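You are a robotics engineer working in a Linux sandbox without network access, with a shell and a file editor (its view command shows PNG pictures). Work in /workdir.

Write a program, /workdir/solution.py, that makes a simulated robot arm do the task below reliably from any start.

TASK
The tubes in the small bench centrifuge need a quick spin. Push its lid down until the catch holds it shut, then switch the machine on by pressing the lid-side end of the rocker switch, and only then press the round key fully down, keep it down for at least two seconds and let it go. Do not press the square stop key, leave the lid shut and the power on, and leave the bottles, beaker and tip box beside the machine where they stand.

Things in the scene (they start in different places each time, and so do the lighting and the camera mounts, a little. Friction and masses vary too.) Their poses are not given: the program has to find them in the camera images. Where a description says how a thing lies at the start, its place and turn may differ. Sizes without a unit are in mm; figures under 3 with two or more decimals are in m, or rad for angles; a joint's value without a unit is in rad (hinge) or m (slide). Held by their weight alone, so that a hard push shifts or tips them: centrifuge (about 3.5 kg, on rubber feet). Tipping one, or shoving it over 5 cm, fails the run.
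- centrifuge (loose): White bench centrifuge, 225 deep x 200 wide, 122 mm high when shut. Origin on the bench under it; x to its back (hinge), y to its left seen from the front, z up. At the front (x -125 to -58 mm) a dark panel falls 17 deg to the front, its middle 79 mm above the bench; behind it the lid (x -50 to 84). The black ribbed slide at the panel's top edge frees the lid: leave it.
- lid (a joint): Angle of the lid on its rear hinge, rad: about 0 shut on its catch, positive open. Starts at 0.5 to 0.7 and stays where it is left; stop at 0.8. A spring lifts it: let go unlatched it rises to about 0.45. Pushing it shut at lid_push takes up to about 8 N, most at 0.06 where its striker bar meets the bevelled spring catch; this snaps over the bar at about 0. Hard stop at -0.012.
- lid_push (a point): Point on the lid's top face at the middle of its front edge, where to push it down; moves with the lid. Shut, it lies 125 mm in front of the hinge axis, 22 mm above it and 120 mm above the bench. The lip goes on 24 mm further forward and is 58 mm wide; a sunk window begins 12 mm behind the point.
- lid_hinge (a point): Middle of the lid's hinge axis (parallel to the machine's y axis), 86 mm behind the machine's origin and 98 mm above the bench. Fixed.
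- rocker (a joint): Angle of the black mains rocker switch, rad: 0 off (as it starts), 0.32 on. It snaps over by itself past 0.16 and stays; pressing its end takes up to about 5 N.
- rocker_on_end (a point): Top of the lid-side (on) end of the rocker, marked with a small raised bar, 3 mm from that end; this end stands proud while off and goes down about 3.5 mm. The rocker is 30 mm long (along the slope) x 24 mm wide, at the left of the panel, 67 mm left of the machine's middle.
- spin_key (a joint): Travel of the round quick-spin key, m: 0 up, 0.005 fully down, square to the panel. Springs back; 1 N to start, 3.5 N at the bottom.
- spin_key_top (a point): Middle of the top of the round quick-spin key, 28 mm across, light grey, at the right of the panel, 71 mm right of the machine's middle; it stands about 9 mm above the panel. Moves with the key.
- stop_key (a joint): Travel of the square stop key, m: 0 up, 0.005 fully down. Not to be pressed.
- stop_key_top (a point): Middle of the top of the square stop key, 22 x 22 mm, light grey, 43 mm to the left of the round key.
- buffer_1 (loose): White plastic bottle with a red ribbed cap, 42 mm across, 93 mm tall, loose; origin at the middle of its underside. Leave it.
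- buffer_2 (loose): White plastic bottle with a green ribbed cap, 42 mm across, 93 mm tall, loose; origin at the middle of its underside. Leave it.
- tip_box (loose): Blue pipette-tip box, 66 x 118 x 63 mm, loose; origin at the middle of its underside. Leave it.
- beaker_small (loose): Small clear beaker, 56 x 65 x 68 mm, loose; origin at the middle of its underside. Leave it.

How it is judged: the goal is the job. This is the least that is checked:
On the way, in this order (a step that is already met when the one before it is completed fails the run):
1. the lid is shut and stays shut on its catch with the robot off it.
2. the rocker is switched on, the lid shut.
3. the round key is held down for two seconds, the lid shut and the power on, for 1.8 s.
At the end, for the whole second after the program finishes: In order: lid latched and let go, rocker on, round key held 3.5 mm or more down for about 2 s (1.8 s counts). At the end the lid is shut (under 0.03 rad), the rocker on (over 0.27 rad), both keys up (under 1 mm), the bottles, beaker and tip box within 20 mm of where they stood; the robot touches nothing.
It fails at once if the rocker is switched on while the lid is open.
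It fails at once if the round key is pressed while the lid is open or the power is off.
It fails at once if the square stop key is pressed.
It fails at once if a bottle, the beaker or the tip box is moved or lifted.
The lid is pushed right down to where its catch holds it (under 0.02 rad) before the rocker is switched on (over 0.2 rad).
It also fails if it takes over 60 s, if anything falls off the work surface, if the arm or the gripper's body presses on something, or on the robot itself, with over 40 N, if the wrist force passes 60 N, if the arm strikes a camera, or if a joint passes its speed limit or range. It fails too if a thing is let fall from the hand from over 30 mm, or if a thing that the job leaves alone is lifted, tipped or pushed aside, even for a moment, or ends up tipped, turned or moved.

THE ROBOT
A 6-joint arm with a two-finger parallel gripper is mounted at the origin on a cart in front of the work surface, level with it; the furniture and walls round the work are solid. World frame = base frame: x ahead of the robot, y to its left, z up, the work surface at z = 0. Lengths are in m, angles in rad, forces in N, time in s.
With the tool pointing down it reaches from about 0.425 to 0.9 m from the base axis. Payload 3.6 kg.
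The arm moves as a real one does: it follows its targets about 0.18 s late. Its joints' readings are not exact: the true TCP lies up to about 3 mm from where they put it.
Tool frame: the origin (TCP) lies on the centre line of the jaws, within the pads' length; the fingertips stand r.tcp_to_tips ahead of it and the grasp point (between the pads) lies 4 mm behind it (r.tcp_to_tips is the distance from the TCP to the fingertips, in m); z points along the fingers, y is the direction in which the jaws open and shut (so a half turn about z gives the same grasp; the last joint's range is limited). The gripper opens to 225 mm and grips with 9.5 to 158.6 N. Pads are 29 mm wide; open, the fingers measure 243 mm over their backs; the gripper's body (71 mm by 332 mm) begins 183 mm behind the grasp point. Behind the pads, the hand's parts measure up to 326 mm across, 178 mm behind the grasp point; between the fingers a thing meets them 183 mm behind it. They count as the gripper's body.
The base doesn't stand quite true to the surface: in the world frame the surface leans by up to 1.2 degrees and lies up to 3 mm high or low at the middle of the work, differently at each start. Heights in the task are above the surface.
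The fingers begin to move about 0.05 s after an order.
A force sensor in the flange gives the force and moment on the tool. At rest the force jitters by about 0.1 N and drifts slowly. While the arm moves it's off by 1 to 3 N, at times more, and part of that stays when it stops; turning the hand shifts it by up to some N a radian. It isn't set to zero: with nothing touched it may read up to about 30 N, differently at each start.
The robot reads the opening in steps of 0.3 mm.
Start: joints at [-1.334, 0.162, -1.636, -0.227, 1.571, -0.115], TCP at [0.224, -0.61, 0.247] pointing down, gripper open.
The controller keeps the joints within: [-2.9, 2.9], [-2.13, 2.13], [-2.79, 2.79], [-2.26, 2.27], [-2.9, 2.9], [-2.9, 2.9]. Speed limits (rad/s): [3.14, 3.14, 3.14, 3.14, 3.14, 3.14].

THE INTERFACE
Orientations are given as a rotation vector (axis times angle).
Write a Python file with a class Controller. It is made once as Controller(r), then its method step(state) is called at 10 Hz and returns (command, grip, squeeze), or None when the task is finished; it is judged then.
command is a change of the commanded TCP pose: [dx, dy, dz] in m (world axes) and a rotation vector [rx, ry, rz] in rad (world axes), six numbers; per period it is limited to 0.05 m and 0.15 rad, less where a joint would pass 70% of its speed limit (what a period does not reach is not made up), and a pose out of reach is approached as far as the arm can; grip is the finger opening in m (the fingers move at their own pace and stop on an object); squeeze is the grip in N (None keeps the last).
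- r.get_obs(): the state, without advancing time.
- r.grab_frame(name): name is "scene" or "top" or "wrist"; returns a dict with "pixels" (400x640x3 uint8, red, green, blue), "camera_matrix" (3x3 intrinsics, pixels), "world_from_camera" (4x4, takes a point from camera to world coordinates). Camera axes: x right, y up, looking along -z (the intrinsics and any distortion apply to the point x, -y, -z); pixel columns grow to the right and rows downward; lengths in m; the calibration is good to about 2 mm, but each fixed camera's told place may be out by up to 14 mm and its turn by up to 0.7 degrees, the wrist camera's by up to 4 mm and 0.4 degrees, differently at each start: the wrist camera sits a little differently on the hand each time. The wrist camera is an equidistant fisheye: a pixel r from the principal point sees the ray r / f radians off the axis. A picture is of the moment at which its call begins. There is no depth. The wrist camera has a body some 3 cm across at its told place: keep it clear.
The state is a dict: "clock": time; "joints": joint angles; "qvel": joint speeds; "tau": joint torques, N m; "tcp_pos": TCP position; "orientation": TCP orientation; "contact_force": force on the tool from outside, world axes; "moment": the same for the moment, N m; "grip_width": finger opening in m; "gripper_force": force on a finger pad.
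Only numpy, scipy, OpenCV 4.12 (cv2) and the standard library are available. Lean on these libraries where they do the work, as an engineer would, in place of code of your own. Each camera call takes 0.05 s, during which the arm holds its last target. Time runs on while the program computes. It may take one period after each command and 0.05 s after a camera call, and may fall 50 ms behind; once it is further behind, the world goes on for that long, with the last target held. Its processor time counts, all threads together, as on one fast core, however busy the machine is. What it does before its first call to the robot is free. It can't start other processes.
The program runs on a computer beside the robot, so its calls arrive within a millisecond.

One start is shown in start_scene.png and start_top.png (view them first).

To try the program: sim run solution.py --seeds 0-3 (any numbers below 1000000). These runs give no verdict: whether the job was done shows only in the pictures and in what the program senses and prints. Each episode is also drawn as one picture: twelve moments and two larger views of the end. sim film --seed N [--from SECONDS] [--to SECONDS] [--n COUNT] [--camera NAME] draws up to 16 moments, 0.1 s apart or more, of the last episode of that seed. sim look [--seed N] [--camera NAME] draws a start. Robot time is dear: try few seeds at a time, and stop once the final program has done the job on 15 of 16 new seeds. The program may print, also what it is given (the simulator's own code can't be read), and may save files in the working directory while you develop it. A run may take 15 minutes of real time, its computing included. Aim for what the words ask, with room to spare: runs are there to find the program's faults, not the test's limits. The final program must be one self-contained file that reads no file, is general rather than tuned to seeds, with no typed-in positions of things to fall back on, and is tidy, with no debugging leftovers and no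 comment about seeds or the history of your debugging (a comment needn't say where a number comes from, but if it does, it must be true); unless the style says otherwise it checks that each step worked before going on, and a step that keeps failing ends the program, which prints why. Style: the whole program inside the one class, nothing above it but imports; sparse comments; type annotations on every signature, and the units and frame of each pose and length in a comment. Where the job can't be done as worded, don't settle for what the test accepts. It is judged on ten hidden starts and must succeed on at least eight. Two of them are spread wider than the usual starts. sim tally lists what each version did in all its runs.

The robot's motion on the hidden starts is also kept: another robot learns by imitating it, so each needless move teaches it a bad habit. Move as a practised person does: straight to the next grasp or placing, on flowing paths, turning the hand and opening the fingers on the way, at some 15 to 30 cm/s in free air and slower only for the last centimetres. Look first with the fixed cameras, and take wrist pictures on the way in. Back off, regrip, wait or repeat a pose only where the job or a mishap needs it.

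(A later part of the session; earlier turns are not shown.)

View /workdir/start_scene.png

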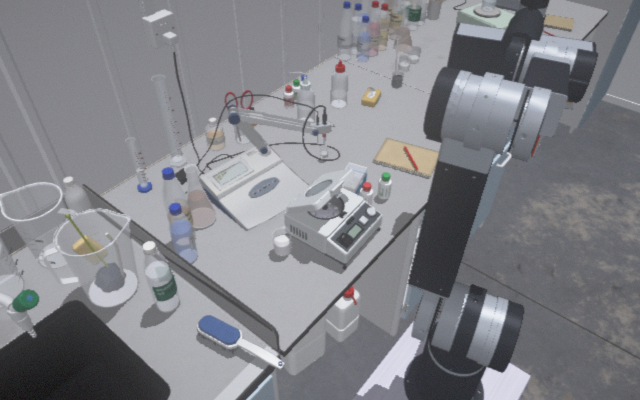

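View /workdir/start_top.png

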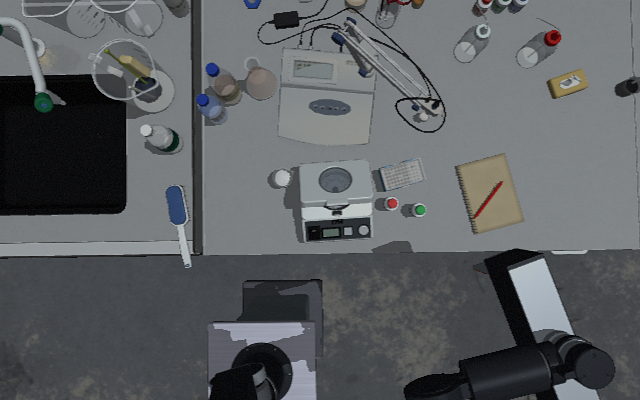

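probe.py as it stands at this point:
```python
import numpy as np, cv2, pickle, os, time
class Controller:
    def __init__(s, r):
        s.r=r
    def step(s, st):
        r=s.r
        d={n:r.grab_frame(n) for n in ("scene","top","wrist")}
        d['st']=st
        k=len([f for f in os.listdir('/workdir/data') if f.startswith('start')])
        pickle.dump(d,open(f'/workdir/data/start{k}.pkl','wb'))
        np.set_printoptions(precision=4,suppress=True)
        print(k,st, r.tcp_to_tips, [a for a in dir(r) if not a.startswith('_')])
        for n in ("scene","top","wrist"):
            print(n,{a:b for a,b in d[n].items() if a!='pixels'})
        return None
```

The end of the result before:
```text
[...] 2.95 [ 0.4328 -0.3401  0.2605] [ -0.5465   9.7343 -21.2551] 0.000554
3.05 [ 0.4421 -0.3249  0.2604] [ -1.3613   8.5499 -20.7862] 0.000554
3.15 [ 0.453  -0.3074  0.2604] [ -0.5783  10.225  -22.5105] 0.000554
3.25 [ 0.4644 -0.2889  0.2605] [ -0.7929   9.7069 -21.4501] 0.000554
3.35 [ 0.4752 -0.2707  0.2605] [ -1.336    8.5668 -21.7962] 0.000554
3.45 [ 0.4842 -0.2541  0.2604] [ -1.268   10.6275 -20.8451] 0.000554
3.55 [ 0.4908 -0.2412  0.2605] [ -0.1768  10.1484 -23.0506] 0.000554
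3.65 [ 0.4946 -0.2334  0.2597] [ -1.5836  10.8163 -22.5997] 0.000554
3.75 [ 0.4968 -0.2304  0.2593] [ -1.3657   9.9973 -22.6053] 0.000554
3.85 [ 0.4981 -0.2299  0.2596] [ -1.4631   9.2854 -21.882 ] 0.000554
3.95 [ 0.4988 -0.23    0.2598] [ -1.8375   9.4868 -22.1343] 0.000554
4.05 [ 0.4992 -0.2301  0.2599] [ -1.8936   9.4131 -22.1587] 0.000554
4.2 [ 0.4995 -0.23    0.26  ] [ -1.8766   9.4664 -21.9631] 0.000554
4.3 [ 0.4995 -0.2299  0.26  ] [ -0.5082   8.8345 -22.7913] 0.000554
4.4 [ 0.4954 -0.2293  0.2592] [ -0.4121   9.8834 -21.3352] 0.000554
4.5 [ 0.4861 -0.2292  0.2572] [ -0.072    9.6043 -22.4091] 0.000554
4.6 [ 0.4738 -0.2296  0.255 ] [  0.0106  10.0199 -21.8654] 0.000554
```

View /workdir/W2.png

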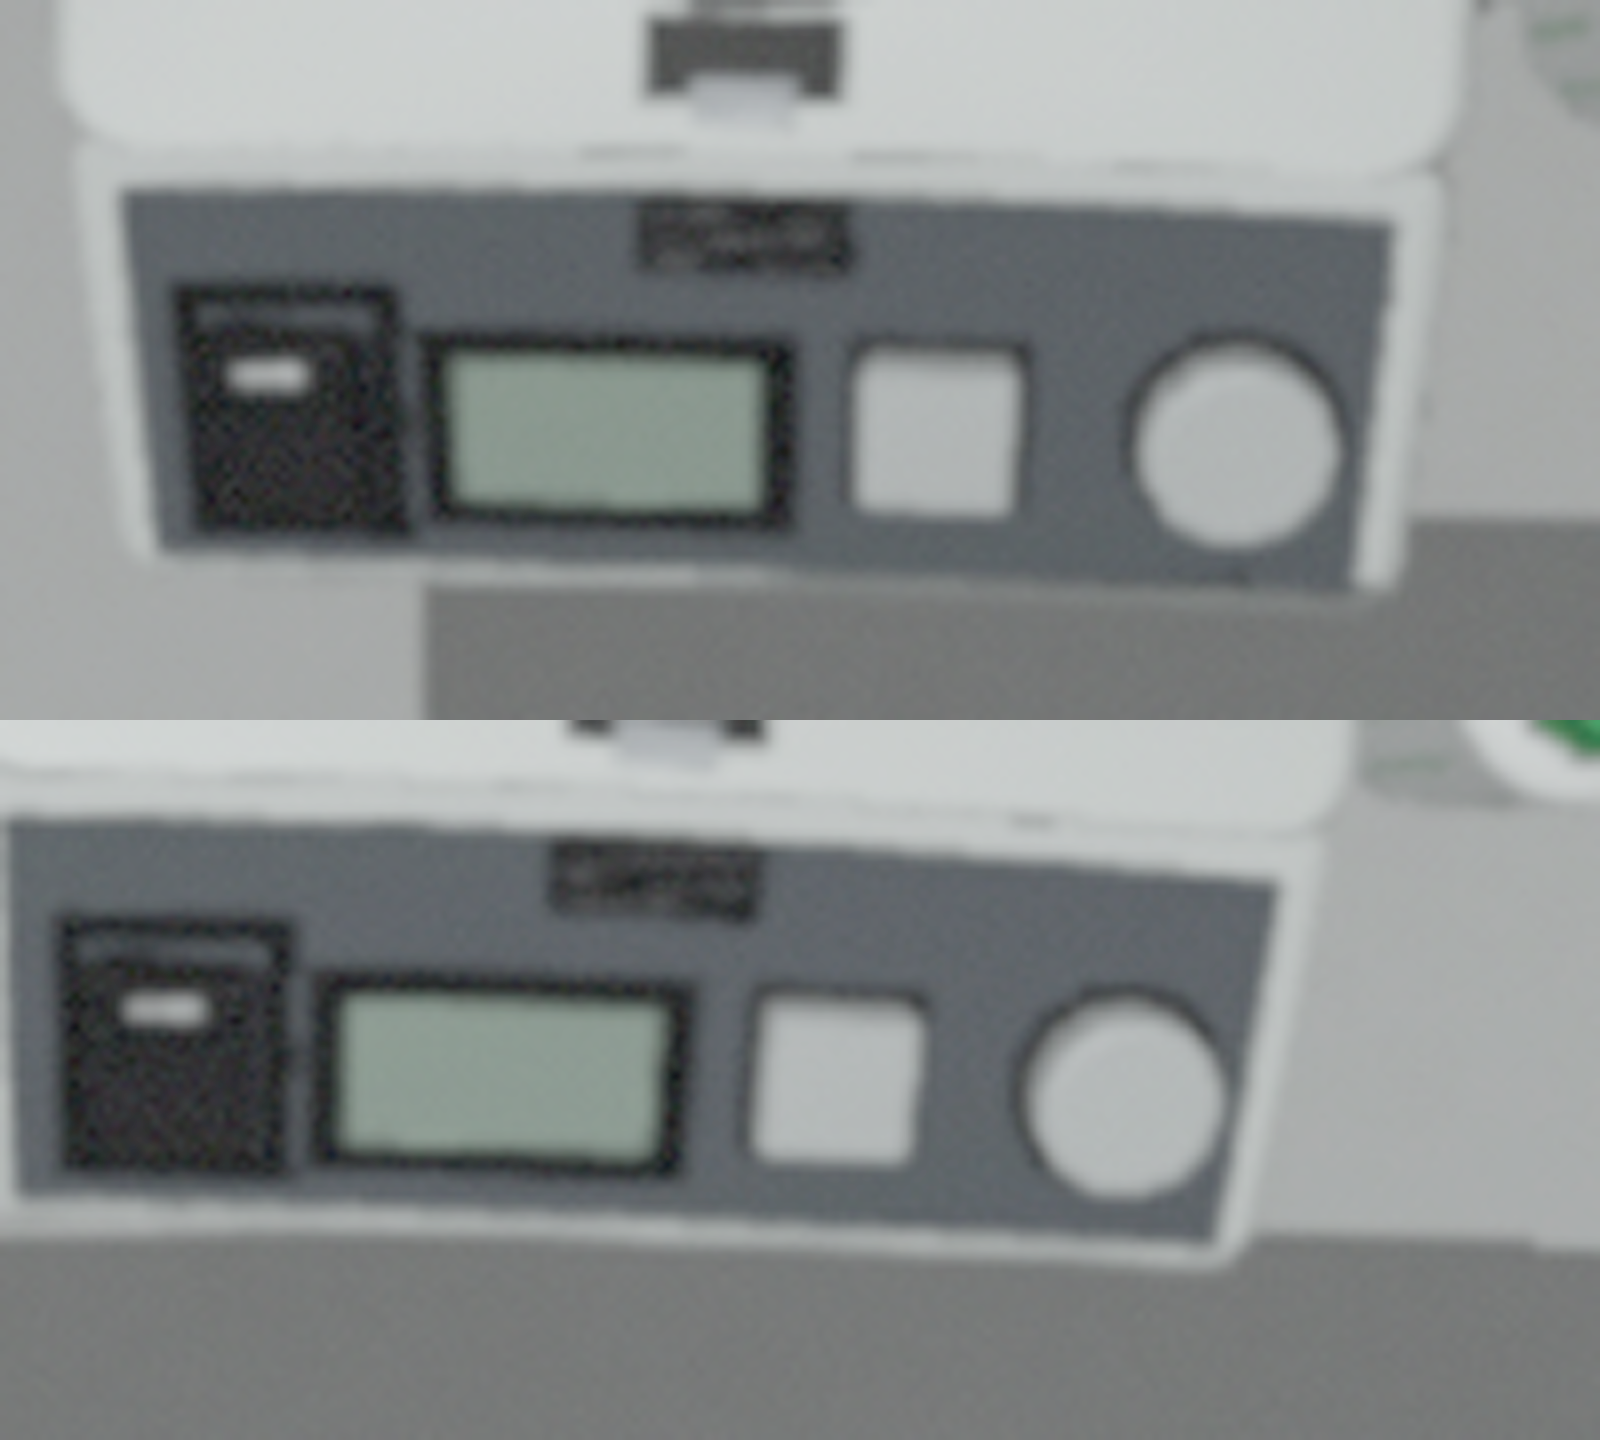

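```bash
cd /workdir; cat > m.py <<'E'
import pickle,cv2,numpy as np
from scipy.spatial.transform import Rotation as R
from scipy.optimize import least_squares
from scipy.ndimage import map_coordinates
np.set_printoptions(precision=4,suppress=True,linewidth=150)
fr,log=pickle.load(open('data/p2.pkl','rb'))
def proj(f,P):
    T=f['world_from_camera'];K=f['camera_matrix']
    c=(P-T[:3,3])@T[:3,:3]*[1,-1,-1]
    r=np.hypot(c[...,0],c[...,1]);s=np.arctan2(r,c[...,2])/r
    return c[...,:2]*s[...,None]*K[0,0]+K[:2,2]
a=np.array([(120,188),(1395,222),(1353,592),(158,552),(445,348),(765,358),(762,515),(455,503),(935,440),(1238,457),(268,374)])
b=np.array([(6,100),(1278,163),(1215,525),(17,475),(340,270),(668,284),(655,444),(337,430),(836,368),(1125,390),(165,289)])
a=(a+.5)/8-.5+[195,110];b=(b+.5)/8-.5+[260,110]
P=np.array([least_squares(lambda p:np.r_[proj(fr[4],p)-x,proj(fr[6],p)-y],[.45,-.15,.08]).x for x,y in zip(a,b)])
print(P)
c=P[:4].mean(0);d=P[0]+P[3]-P[1]-P[2];yaw=np.arctan2(-d[0],d[1]);print(c,yaw)
M=(R.from_euler('z',yaw)*R.from_euler('y',-np.radians(17))).as_matrix()
print((P-c)@M*1000)
u,v=np.meshgrid(np.arange(45,-45,-.25)/1e3,np.arange(105,-105,-.25)/1e3,indexing='ij')
out=[]
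for h in (0,0.009):
  L=[]
  for f in [fr[i] for i in (2,3,5,6)]:
    q=proj(f,np.stack([u,v,0*u+h],-1)@M.T+c).astype(np.float32)
    L.append(cv2.remap(f['pixels'][:,:,::-1].copy(),q[...,0],q[...,1],cv2.INTER_CUBIC))
  out.append(np.vstack(L))
cv2.imwrite('W2.png',(255*(np.hstack(out)/255.)**0.6).astype(np.uint8))
E
python3 m.py
```

View /workdir/W2.png

```text
[[ 0.4667 -0.0384  0.095 ]
 [ 0.4595 -0.2198  0.0875]
 [ 0.4034 -0.2173  0.0715]
 [ 0.4114 -0.0359  0.0783]
 [ 0.4416 -0.0843  0.0865]
 [ 0.4396 -0.1306  0.0865]
 [ 0.4161 -0.1294  0.0812]
 [ 0.4179 -0.0833  0.0786]
 [ 0.4279 -0.1547  0.0874]
 [ 0.4254 -0.1981  0.0853]
 [ 0.4397 -0.0608  0.0979]]
[ 0.4353 -0.1279  0.0831] -0.04178195607702255
[[ 29.9271  90.6531   3.3164]
 [ 28.1588 -90.8525  -3.9647]
 [-30.2459 -90.7302  -2.862 ]
 [-27.84    90.9296   3.5103]
 [  5.3557  43.8223   1.9547]
 [  5.2341  -2.562    1.9596]
 [-18.7535  -2.3274   3.7945]
 [-19.6534  43.8285   1.3426]
 [ -4.7031 -27.1402   5.9763]
 [ -6.0177 -70.5565   4.1793]
 [  5.8762  67.1991  13.6929]]
```

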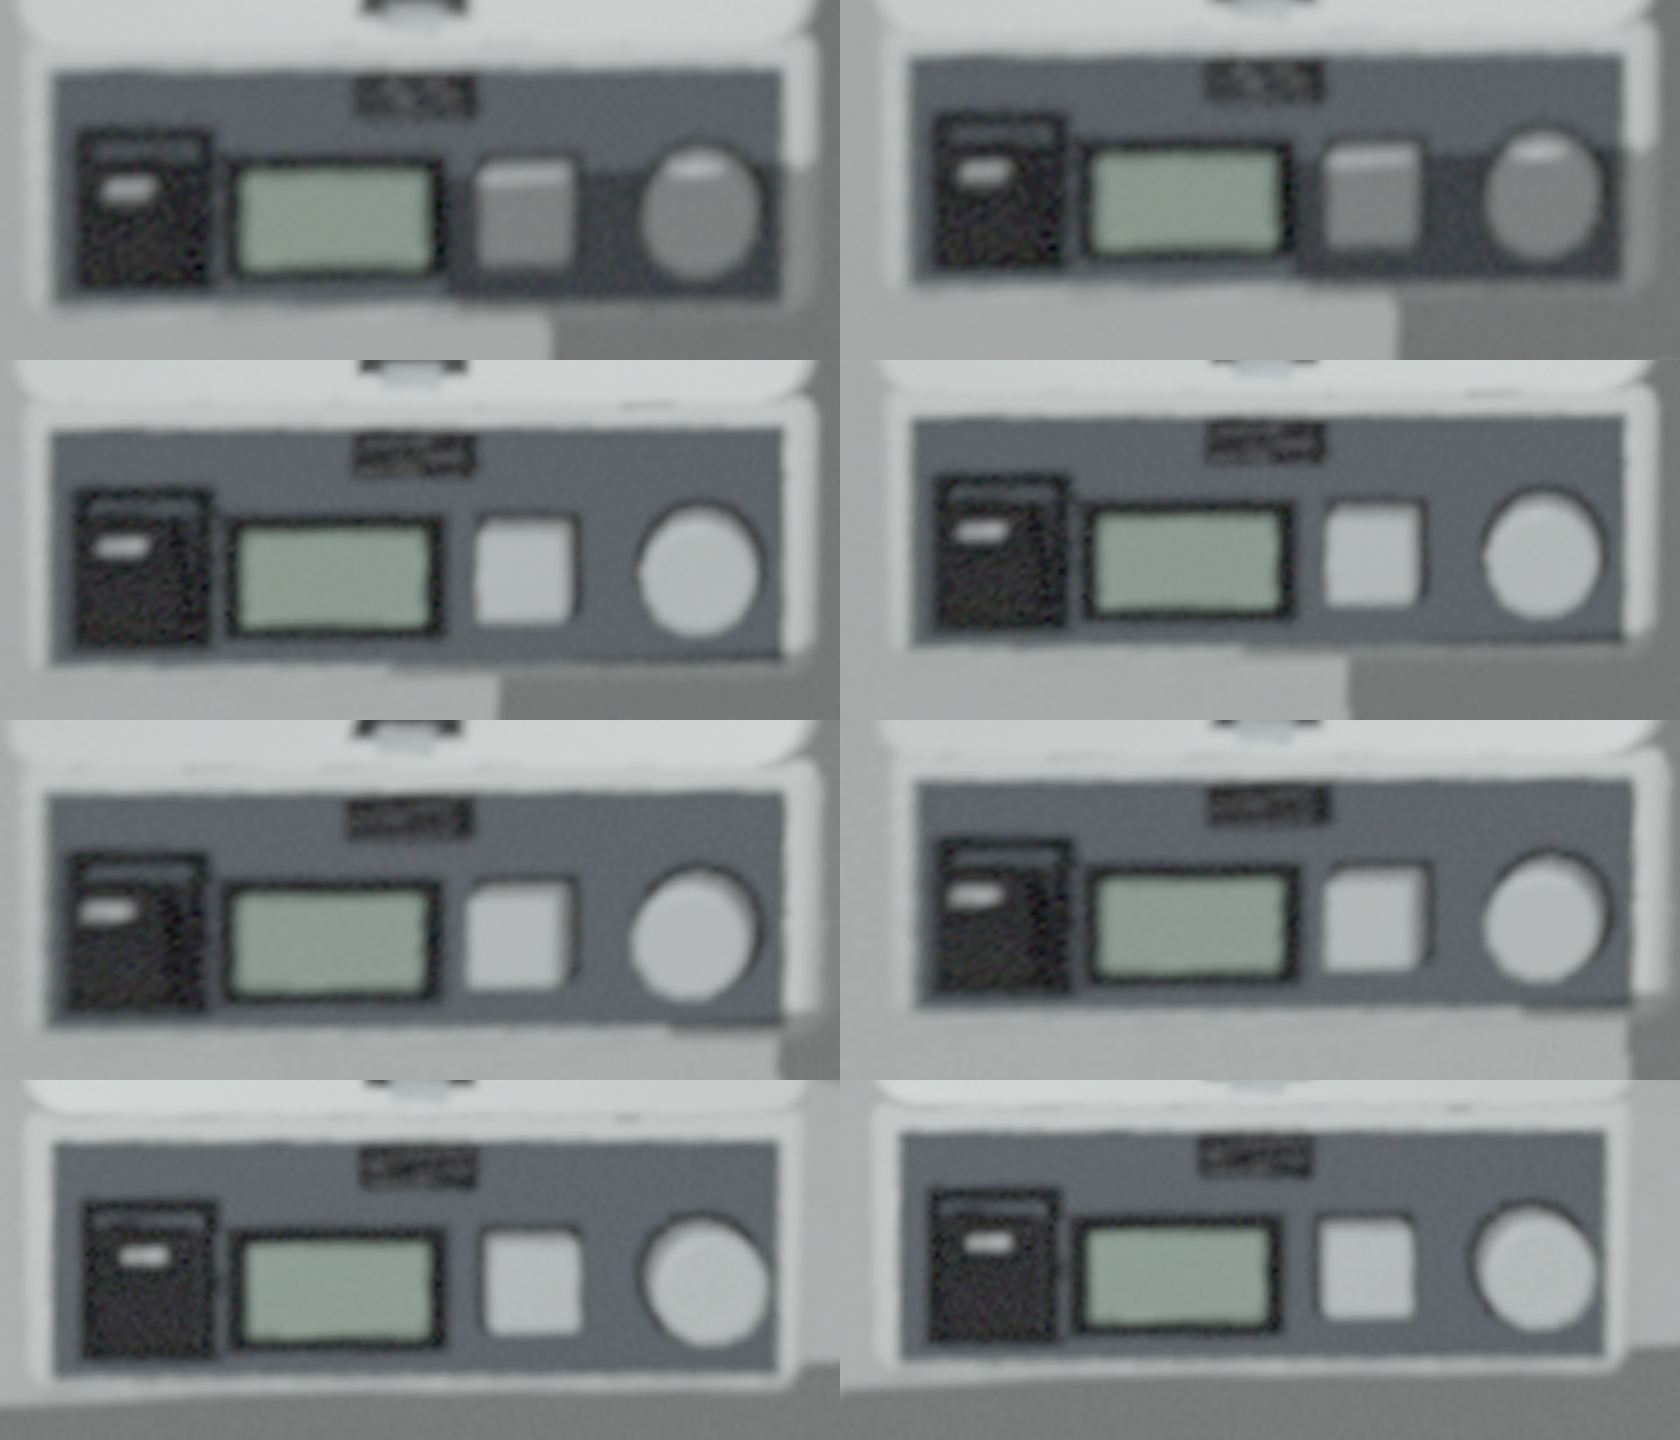

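```bash
cd /workdir; cat > m2.py <<'E'
exec(open('m.py').read().split("a=np.array")[0])
def rect(u0,u1,v0,v1,h,sg,n=(6,16)):
    P=[];D=[]
    for t in np.linspace(.12,.88,n[1]):
        P+=[[u0,v0+t*(v1-v0),h],[u1,v0+t*(v1-v0),h]];D+=[[-sg,0,0],[sg,0,0]]
    for t in np.linspace(.15,.85,n[0]):
        P+=[[u0+t*(u1-u0),v0,h],[u0+t*(u1-u0),v1,h]];D+=[[0,-sg,0],[0,sg,0]]
    return np.array(P,float),np.array(D,float)
def model(m):
    L=[rect(-m[0],m[0],-m[1],m[1],0,1,(8,20)),rect(*m[2:7],-1,(6,10))]
    P,D=rect(m[7]-m[10],m[7]+m[10],m[8]-m[10],m[8]+m[10],m[9],-1,(5,5));k=D[:,0]>-.5;L.append((P[k],D[k]))
    a=np.radians(np.linspace(110,250,12));d=np.c_[np.cos(a),np.sin(a),0*a]
    L.append((m[11:14]+d*m[14],-d))
    L.append(rect(m[15]-m[18],m[15]+m[18],m[16]-m[19],m[16]+m[19],m[17],-1,(1,4)))
    return np.vstack([l[0] for l in L])/1e3,np.vstack([l[1] for l in L])
x=np.array([.4353,-.1279,.0831,0,0,-.042, 29.5,91,-19,5.3,-2.5,43.8,2,-6,-28,9,11,-6,-71,9,14,5,67,14,2,6])
def W(x,P):
    M=(R.from_rotvec(x[3:6])*R.from_euler('y',-np.radians(17))).as_matrix()
    return P@M.T+x[:3]
s=np.linspace(-3,3,25)/1e3
for it in range(4):
    obs=[]
    P,D=model(x[6:])
    for f in [fr[i] for i in (0,2,3,4,5,6)]:
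        g=f['pixels'].astype(float).mean(2)
        q=proj(f,W(x,P[:,None]+D[:,None]*s[:,None]))
        pr=map_coordinates(g,[q[...,1],q[...,0]],order=3);gr=np.gradient(pr,axis=1)
        w=np.clip(gr-.5*gr.max(1,keepdims=True),0,None)+1e-9;so=(w*s).sum(1)/w.sum(1)
        q=proj(f,W(x,P+D*so[:,None]));t=proj(f,W(x,P+D*so[:,None]+np.cross(D,[0,0,1e-3])))-q
        n=t[:,::-1]*[1,-1]/np.linalg.norm(t,axis=1,keepdims=True)
        obs.append((f,q,n))
    def res(x):
        P,D=model(x[6:]);return np.concatenate([((proj(f,W(x,P))-q)*n).sum(1) for f,q,n in obs])
    o=least_squares(res,x,loss='cauchy',f_scale=.3,x_scale=np.r_[[1e-3]*6,[1]*20]);x=o.x
    print(x[:6],x[6:].round(1),np.median(abs(o.fun)))
L=[]
for k in range(12):
    d=pickle.load(open(f'data/start{k}.pkl','rb'))['wrist']['pixels'][:,:,::-1]
    L.append(cv2.resize(np.hstack([d[205:300,150:230],d[205:300,410:490]]),None,fx=3,fy=3,interpolation=cv2.INTER_CUBIC))
    print(d[255,188],d[255,450])
cv2.imwrite('W.png',np.vstack([np.hstack(L[i:i+4]) for i in range(0,12,4)]))
cv2.imwrite('W2.png',cv2.resize(np.hstack([d[205:300,150:230],d[205:300,410:490]]),None,fx=10,fy=10,interpolation=cv2.INTER_CUBIC))
E
python3 m2.py
```

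View /workdir/W.png

View /workdir/W2.png

```text
[ 0.4338 -0.1273  0.0827  0.0208 -0.0159 -0.0448] [ 29.7  91.2 -18.1   5.6  -2.6  42.4   3.5  -3.6 -27.7   8.2  11.3  -2.2 -70.9  12.6  13.6   5.9  66.7  13.3   2.2   5.5] 0.3294261318483205
[ 0.4339 -0.1275  0.0834  0.0267 -0.0164 -0.0422] [ 29.7  91.  -18.4   5.1  -2.4  42.6   2.7  -4.  -27.4   7.9  11.2  -2.9 -70.6  11.8  13.6   5.8  66.9  12.6   2.2   5.3] 0.4023295706335895
[ 0.4339 -0.1275  0.0834  0.0274 -0.0154 -0.0422] [ 29.7  91.  -18.4   5.1  -2.3  42.7   2.6  -4.  -27.4   7.9  11.2  -2.9 -70.6  11.9  13.6   5.7  67.   12.5   2.2   5.3] 0.3931219873178816
[ 0.4339 -0.1275  0.0834  0.0274 -0.0154 -0.0422] [ 29.7  91.  -18.4   5.1  -2.3  42.7   2.6  -4.  -27.4   7.9  11.2  -2.9 -70.6  11.9  13.6   5.7  66.9  12.5   2.2   5.3] 0.3931039507860882
[ 0 27 91] [ 5 28 92]
[ 0 24 99] [20 32 91]
[ 0 22 85] [ 1 23 86]
[ 0 27 98] [ 0 26 94]
[23 39 99] [18 26 77]
[  0  26 101] [ 0 23 88]
[ 0 25 97] [ 0 17 76]
[ 0 11 72] [ 0 13 69]
[ 0 22 93] [ 2 26 91]
[39 50 99] [20 30 78]
[ 0 24 98] [ 0 22 90]
[  1  28 104] [  0  35 142]
```

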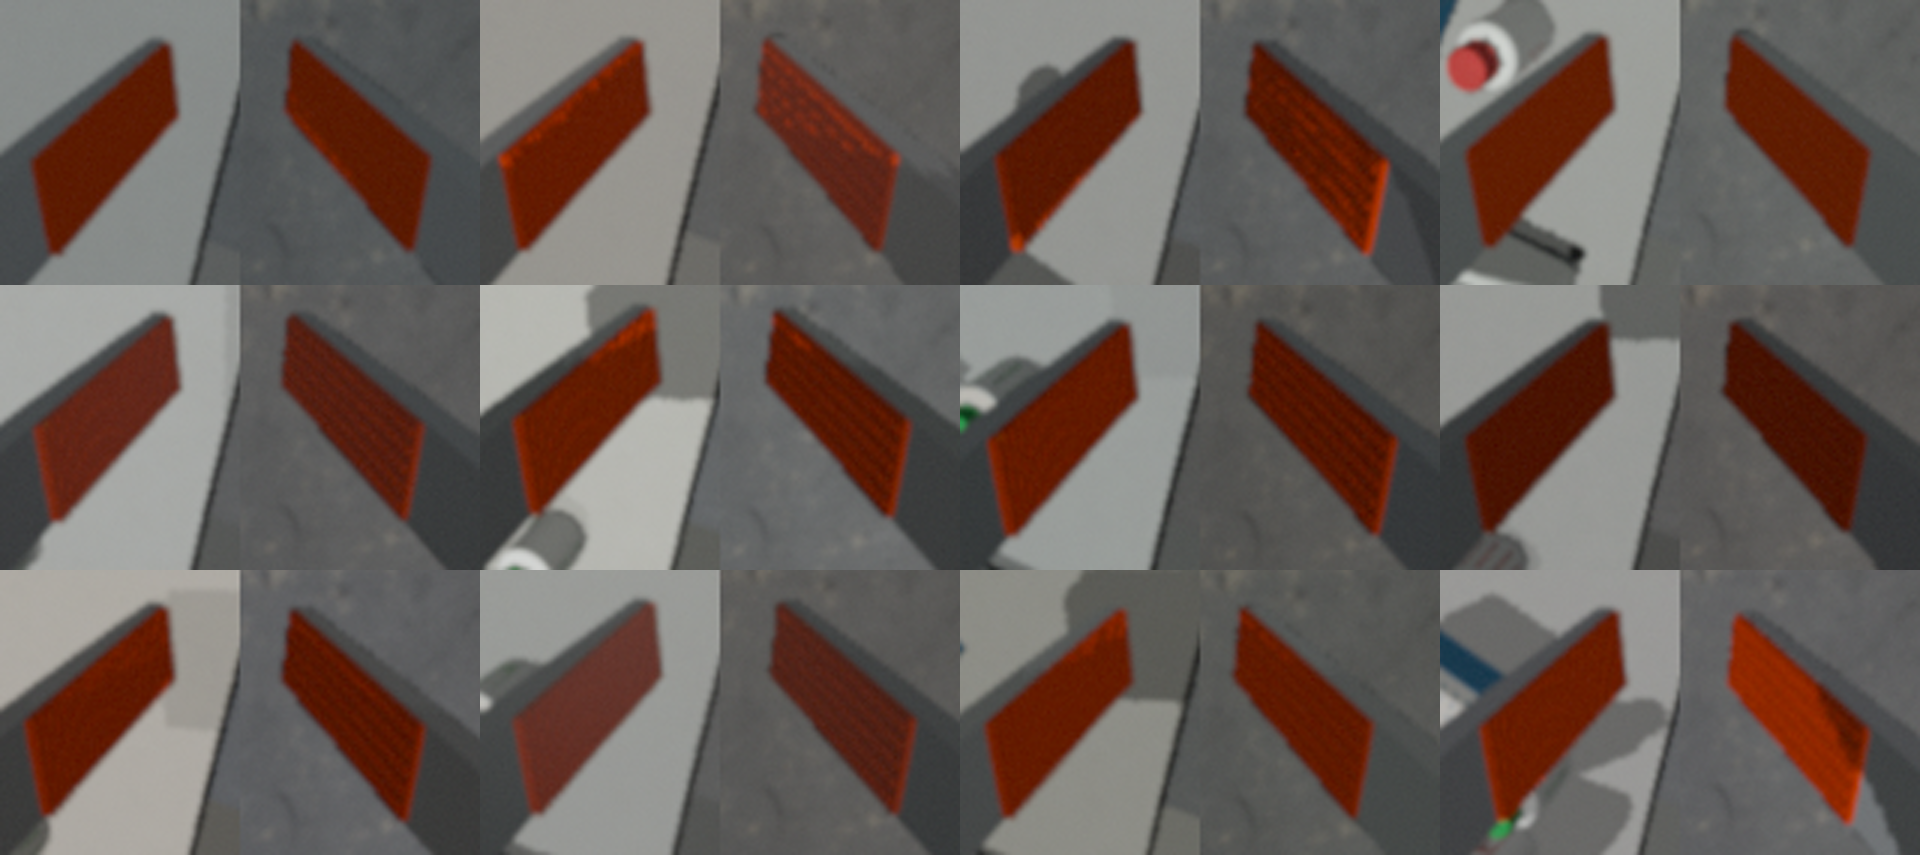

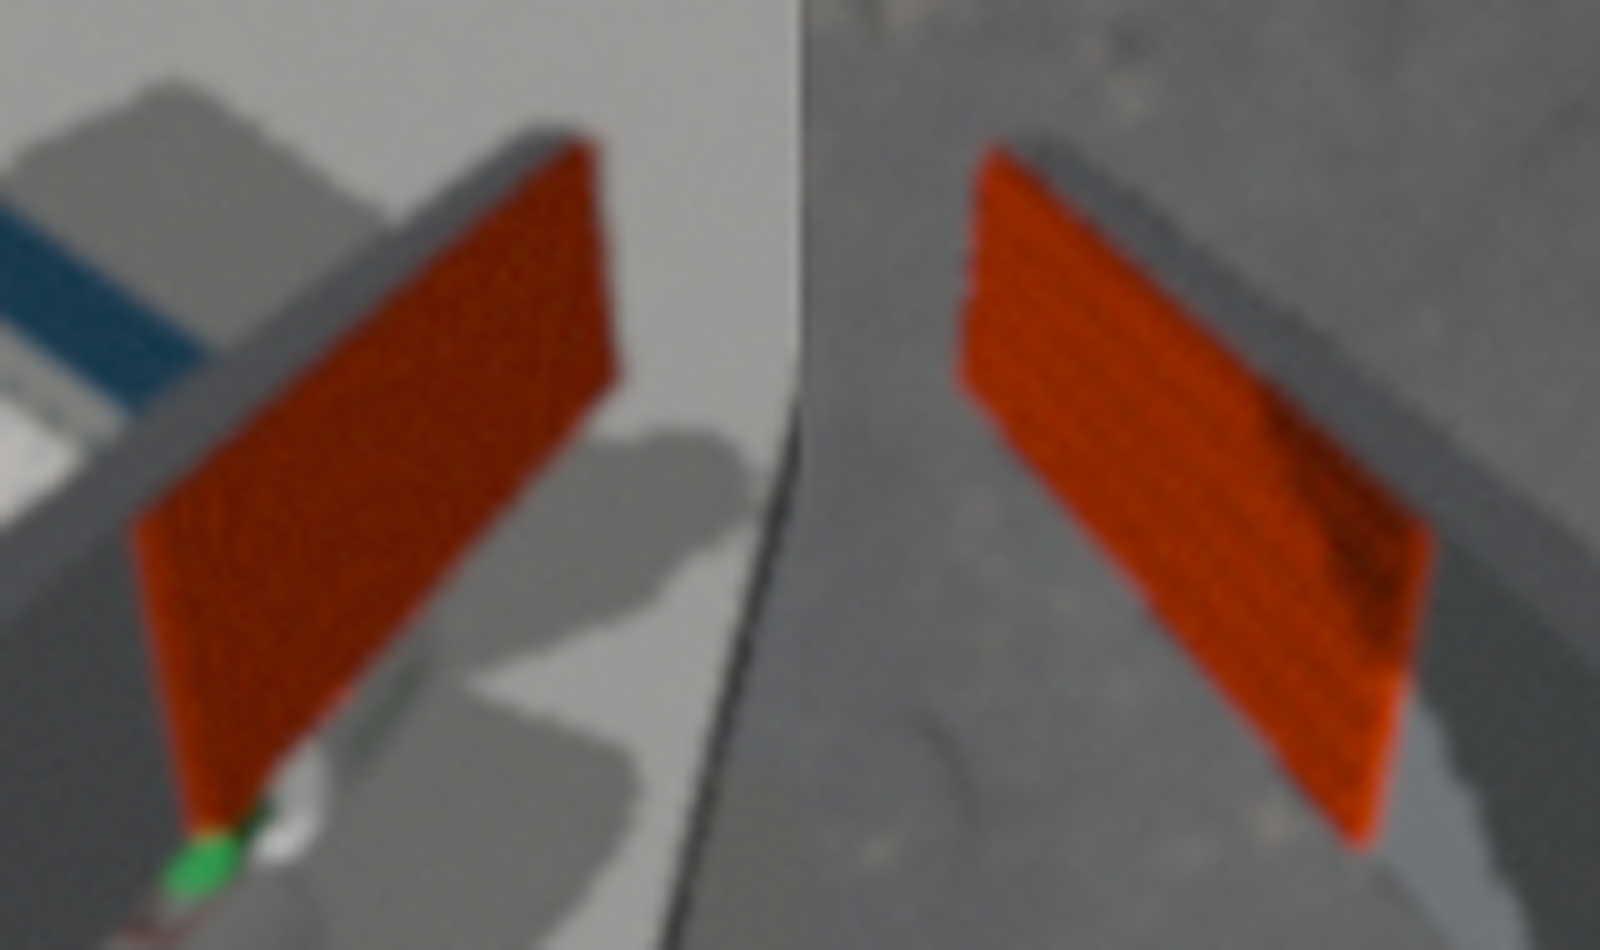

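```bash
cd /workdir; cat > m3.py <<'E'
exec(open('m2.py').read().split("def model")[0])
F=[]
for k in range(12):
    d=pickle.load(open(f'data/start{k}.pkl','rb'));f=d['wrist'];st=d['st']
    T=np.eye(4);T[:3,:3]=R.from_rotvec(st['orientation']).as_matrix();T[:3,3]=st['tcp_pos']
    f['world_from_camera']=np.linalg.inv(T)@f['world_from_camera'];f['w']=st['grip_width'];F.append(f)
    print(f['world_from_camera'][:3,3],f['w'])
def model(m,w):
    PP=[];DD=[];TT=[]
    for sg in (-1,1):
        P,D=rect(m[0],m[1],m[2],m[3],0,-1,(6,10))
        P=P/1e3
        y=np.full(len(P),sg*w/2)
        y[(D[:,0]<-.5)|(D[:,1]>.5)]+=sg*m[4]/1e3
        PP.append(np.c_[P[:,0],y,P[:,1]]);DD.append(D[:,[0,2,1]])
    return np.vstack(PP),np.vstack(DD)
x=np.r_[-14.5,14.5,-65,8,2,np.zeros(72)]
def W(c,P,f):
    o=f['world_from_camera'][:3,3]
    return R.from_rotvec(c[3:]).apply((P-o).reshape(-1,3)).reshape(P.shape)+o+c[:3]
for it,wd in enumerate((12,8,6,6,6)):
    obs=[];s=np.linspace(-wd,wd,33)/1e3
    for k,f in enumerate(F):
        P,D=model(x[:5],f['w']);c=x[5+6*k:11+6*k]
        g=f['pixels'].astype(float);g=g[...,0]-g[...,1]
        q0=proj(f,W(c,P,f));t=proj(f,W(c,P+np.cross(D,[0,1e-3,0]),f))-q0
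        n=t[:,::-1]*[1,-1]/np.linalg.norm(t,axis=1,keepdims=True)
        n*=np.sign(((proj(f,W(c,P+D*1e-3,f))-q0)*n).sum(1))[:,None]
        q=q0[:,None]+n[:,None]*s[:,None]*500
        pr=map_coordinates(g,[q[...,1],q[...,0]],order=3);gr=np.gradient(pr,axis=1)
        w=np.clip(gr-.5*gr.max(1,keepdims=True),0,None)+1e-9;so=(w*s).sum(1)/w.sum(1)*500
        obs.append((f,q0+n*so[:,None],n))
    def res(x):
        return np.concatenate([((proj(f,W(x[5+6*k:11+6*k],model(x[:5],f['w'])[0],f))-q)*n).sum(1) for k,(f,q,n) in enumerate(obs)]+[(x[5:].reshape(-1,6)/([.002]*3+[.004]*3)).ravel()*.25])
    o=least_squares(res,x,loss='soft_l1',f_scale=.3,x_scale=np.r_[[1]*5,[1e-3]*72]);x=o.x
    print(x[:5],np.median(abs(o.fun)))
print((x[5:].reshape(-1,6)*1e3).round(1))
print(np.array([W(x[5+6*k:11+6*k],np.array([.0145,0,.008]),F[k])-[.0145,0,.008] for k in range(12)])*1e3)
print(o.fun[:768].reshape(12,-1).mean(0).round(2))
E
python3 m3.py
```

```text
[ 0.0988  0.0016 -0.2867] 0.224924
[ 0.0988  0.0016 -0.2867] 0.224924
[ 0.0988  0.0016 -0.2867] 0.224924
[ 0.0988  0.0016 -0.2867] 0.224924
[ 0.0988  0.0016 -0.2867] 0.224924
[ 0.0988  0.0016 -0.2867] 0.224924
[ 0.0988  0.0016 -0.2867] 0.224924
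[ 0.0988  0.0016 -0.2867] 0.224924
[ 0.0988  0.0016 -0.2868] 0.224924
[ 0.0988  0.0016 -0.2867] 0.224924
[ 0.0988  0.0016 -0.2868] 0.224924
[ 0.0988  0.0016 -0.2867] 0.224924
[ -13.1736   26.073  -101.1528    3.2489  -15.6562] 0.19095655180887897
[-13.1767  21.9732 -91.189    3.3476 -10.2236] 0.23437830925013864
[-13.0588  22.276  -90.9094   2.9401 -10.403 ] 0.21311285483928868
[-13.0363  20.9832 -86.8954   3.1277  -8.6573] 0.22197970855691462
[-13.2007  20.3641 -86.2416   3.1188  -8.0245] 0.20807683367880087
[[ -0.4   0.4   1.1   2.   -5.8  -5.6]
 [ -0.5   1.4  -0.5  11.2  -2.5   4.8]
 [ -2.   -0.5   0.3  -5.4  -1.2   0.5]
 [  0.9   0.2  -1.7   1.9  -1.1  -1.5]
 [  1.1  -2.6   2.7  -5.2   0.9  -9.4]
 [  2.6  -4.1   1.6 -13.5   3.5  -7.2]
 [  0.6  -2.8  -2.8  -7.1  -1.5 -11.3]
 [  0.7   0.6  -1.6   2.4  -2.4   0.6]
 [  0.1  -3.7  -0.9  -8.8  -1.8  -1.7]
 [  0.4  -2.7  -0.2 -10.4   2.9 -10.2]
 [ -1.2  -2.5   2.8   1.1  -1.4  -2.3]
 [ -3.    1.5  -0.1  -2.8   0.4   1.5]]
[[-2.0877  0.2515  0.6485]
 [-1.2429 -2.2546 -0.7864]
 [-2.3729  1.0208  0.2243]
 [ 0.535  -0.2827 -1.7993]
 [ 1.3811 -0.2581  2.8159]
 [ 3.6393  0.4737  1.8873]
 [ 0.109   0.2824 -2.8819]
 [-0.0123 -0.1219 -1.8118]
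 [-0.3865 -0.9697 -1.0711]
 [ 1.2404  1.2756  0.0065]
 [-1.624  -2.6535  2.6353]
 [-2.8381  2.2085 -0.0141]]
[ 0.17  0.12  0.07  0.07  0.06 -0.01  0.11 -0.02  0.    0.04 -0.05  0.09  0.04  0.02 -0.09 -0.09 -0.1   0.04  0.03 -0.27 -1.9  -0.06  1.84 -0.03
  0.48 -0.13  0.08 -0.02  0.69  0.1   0.29  0.65 -0.07  0.05  0.01  0.07 -0.02  0.05  0.04 -0.05 -0.05 -0.09 -0.01 -0.16 -0.06 -0.13  0.04 -0.2
 -0.01  0.88 -0.04 -0.1  -1.01 -0.04  1.8  -0.03 -1.55 -0.03 -0.94 -0.06 -1.11  0.04 -0.28  0.17]
```

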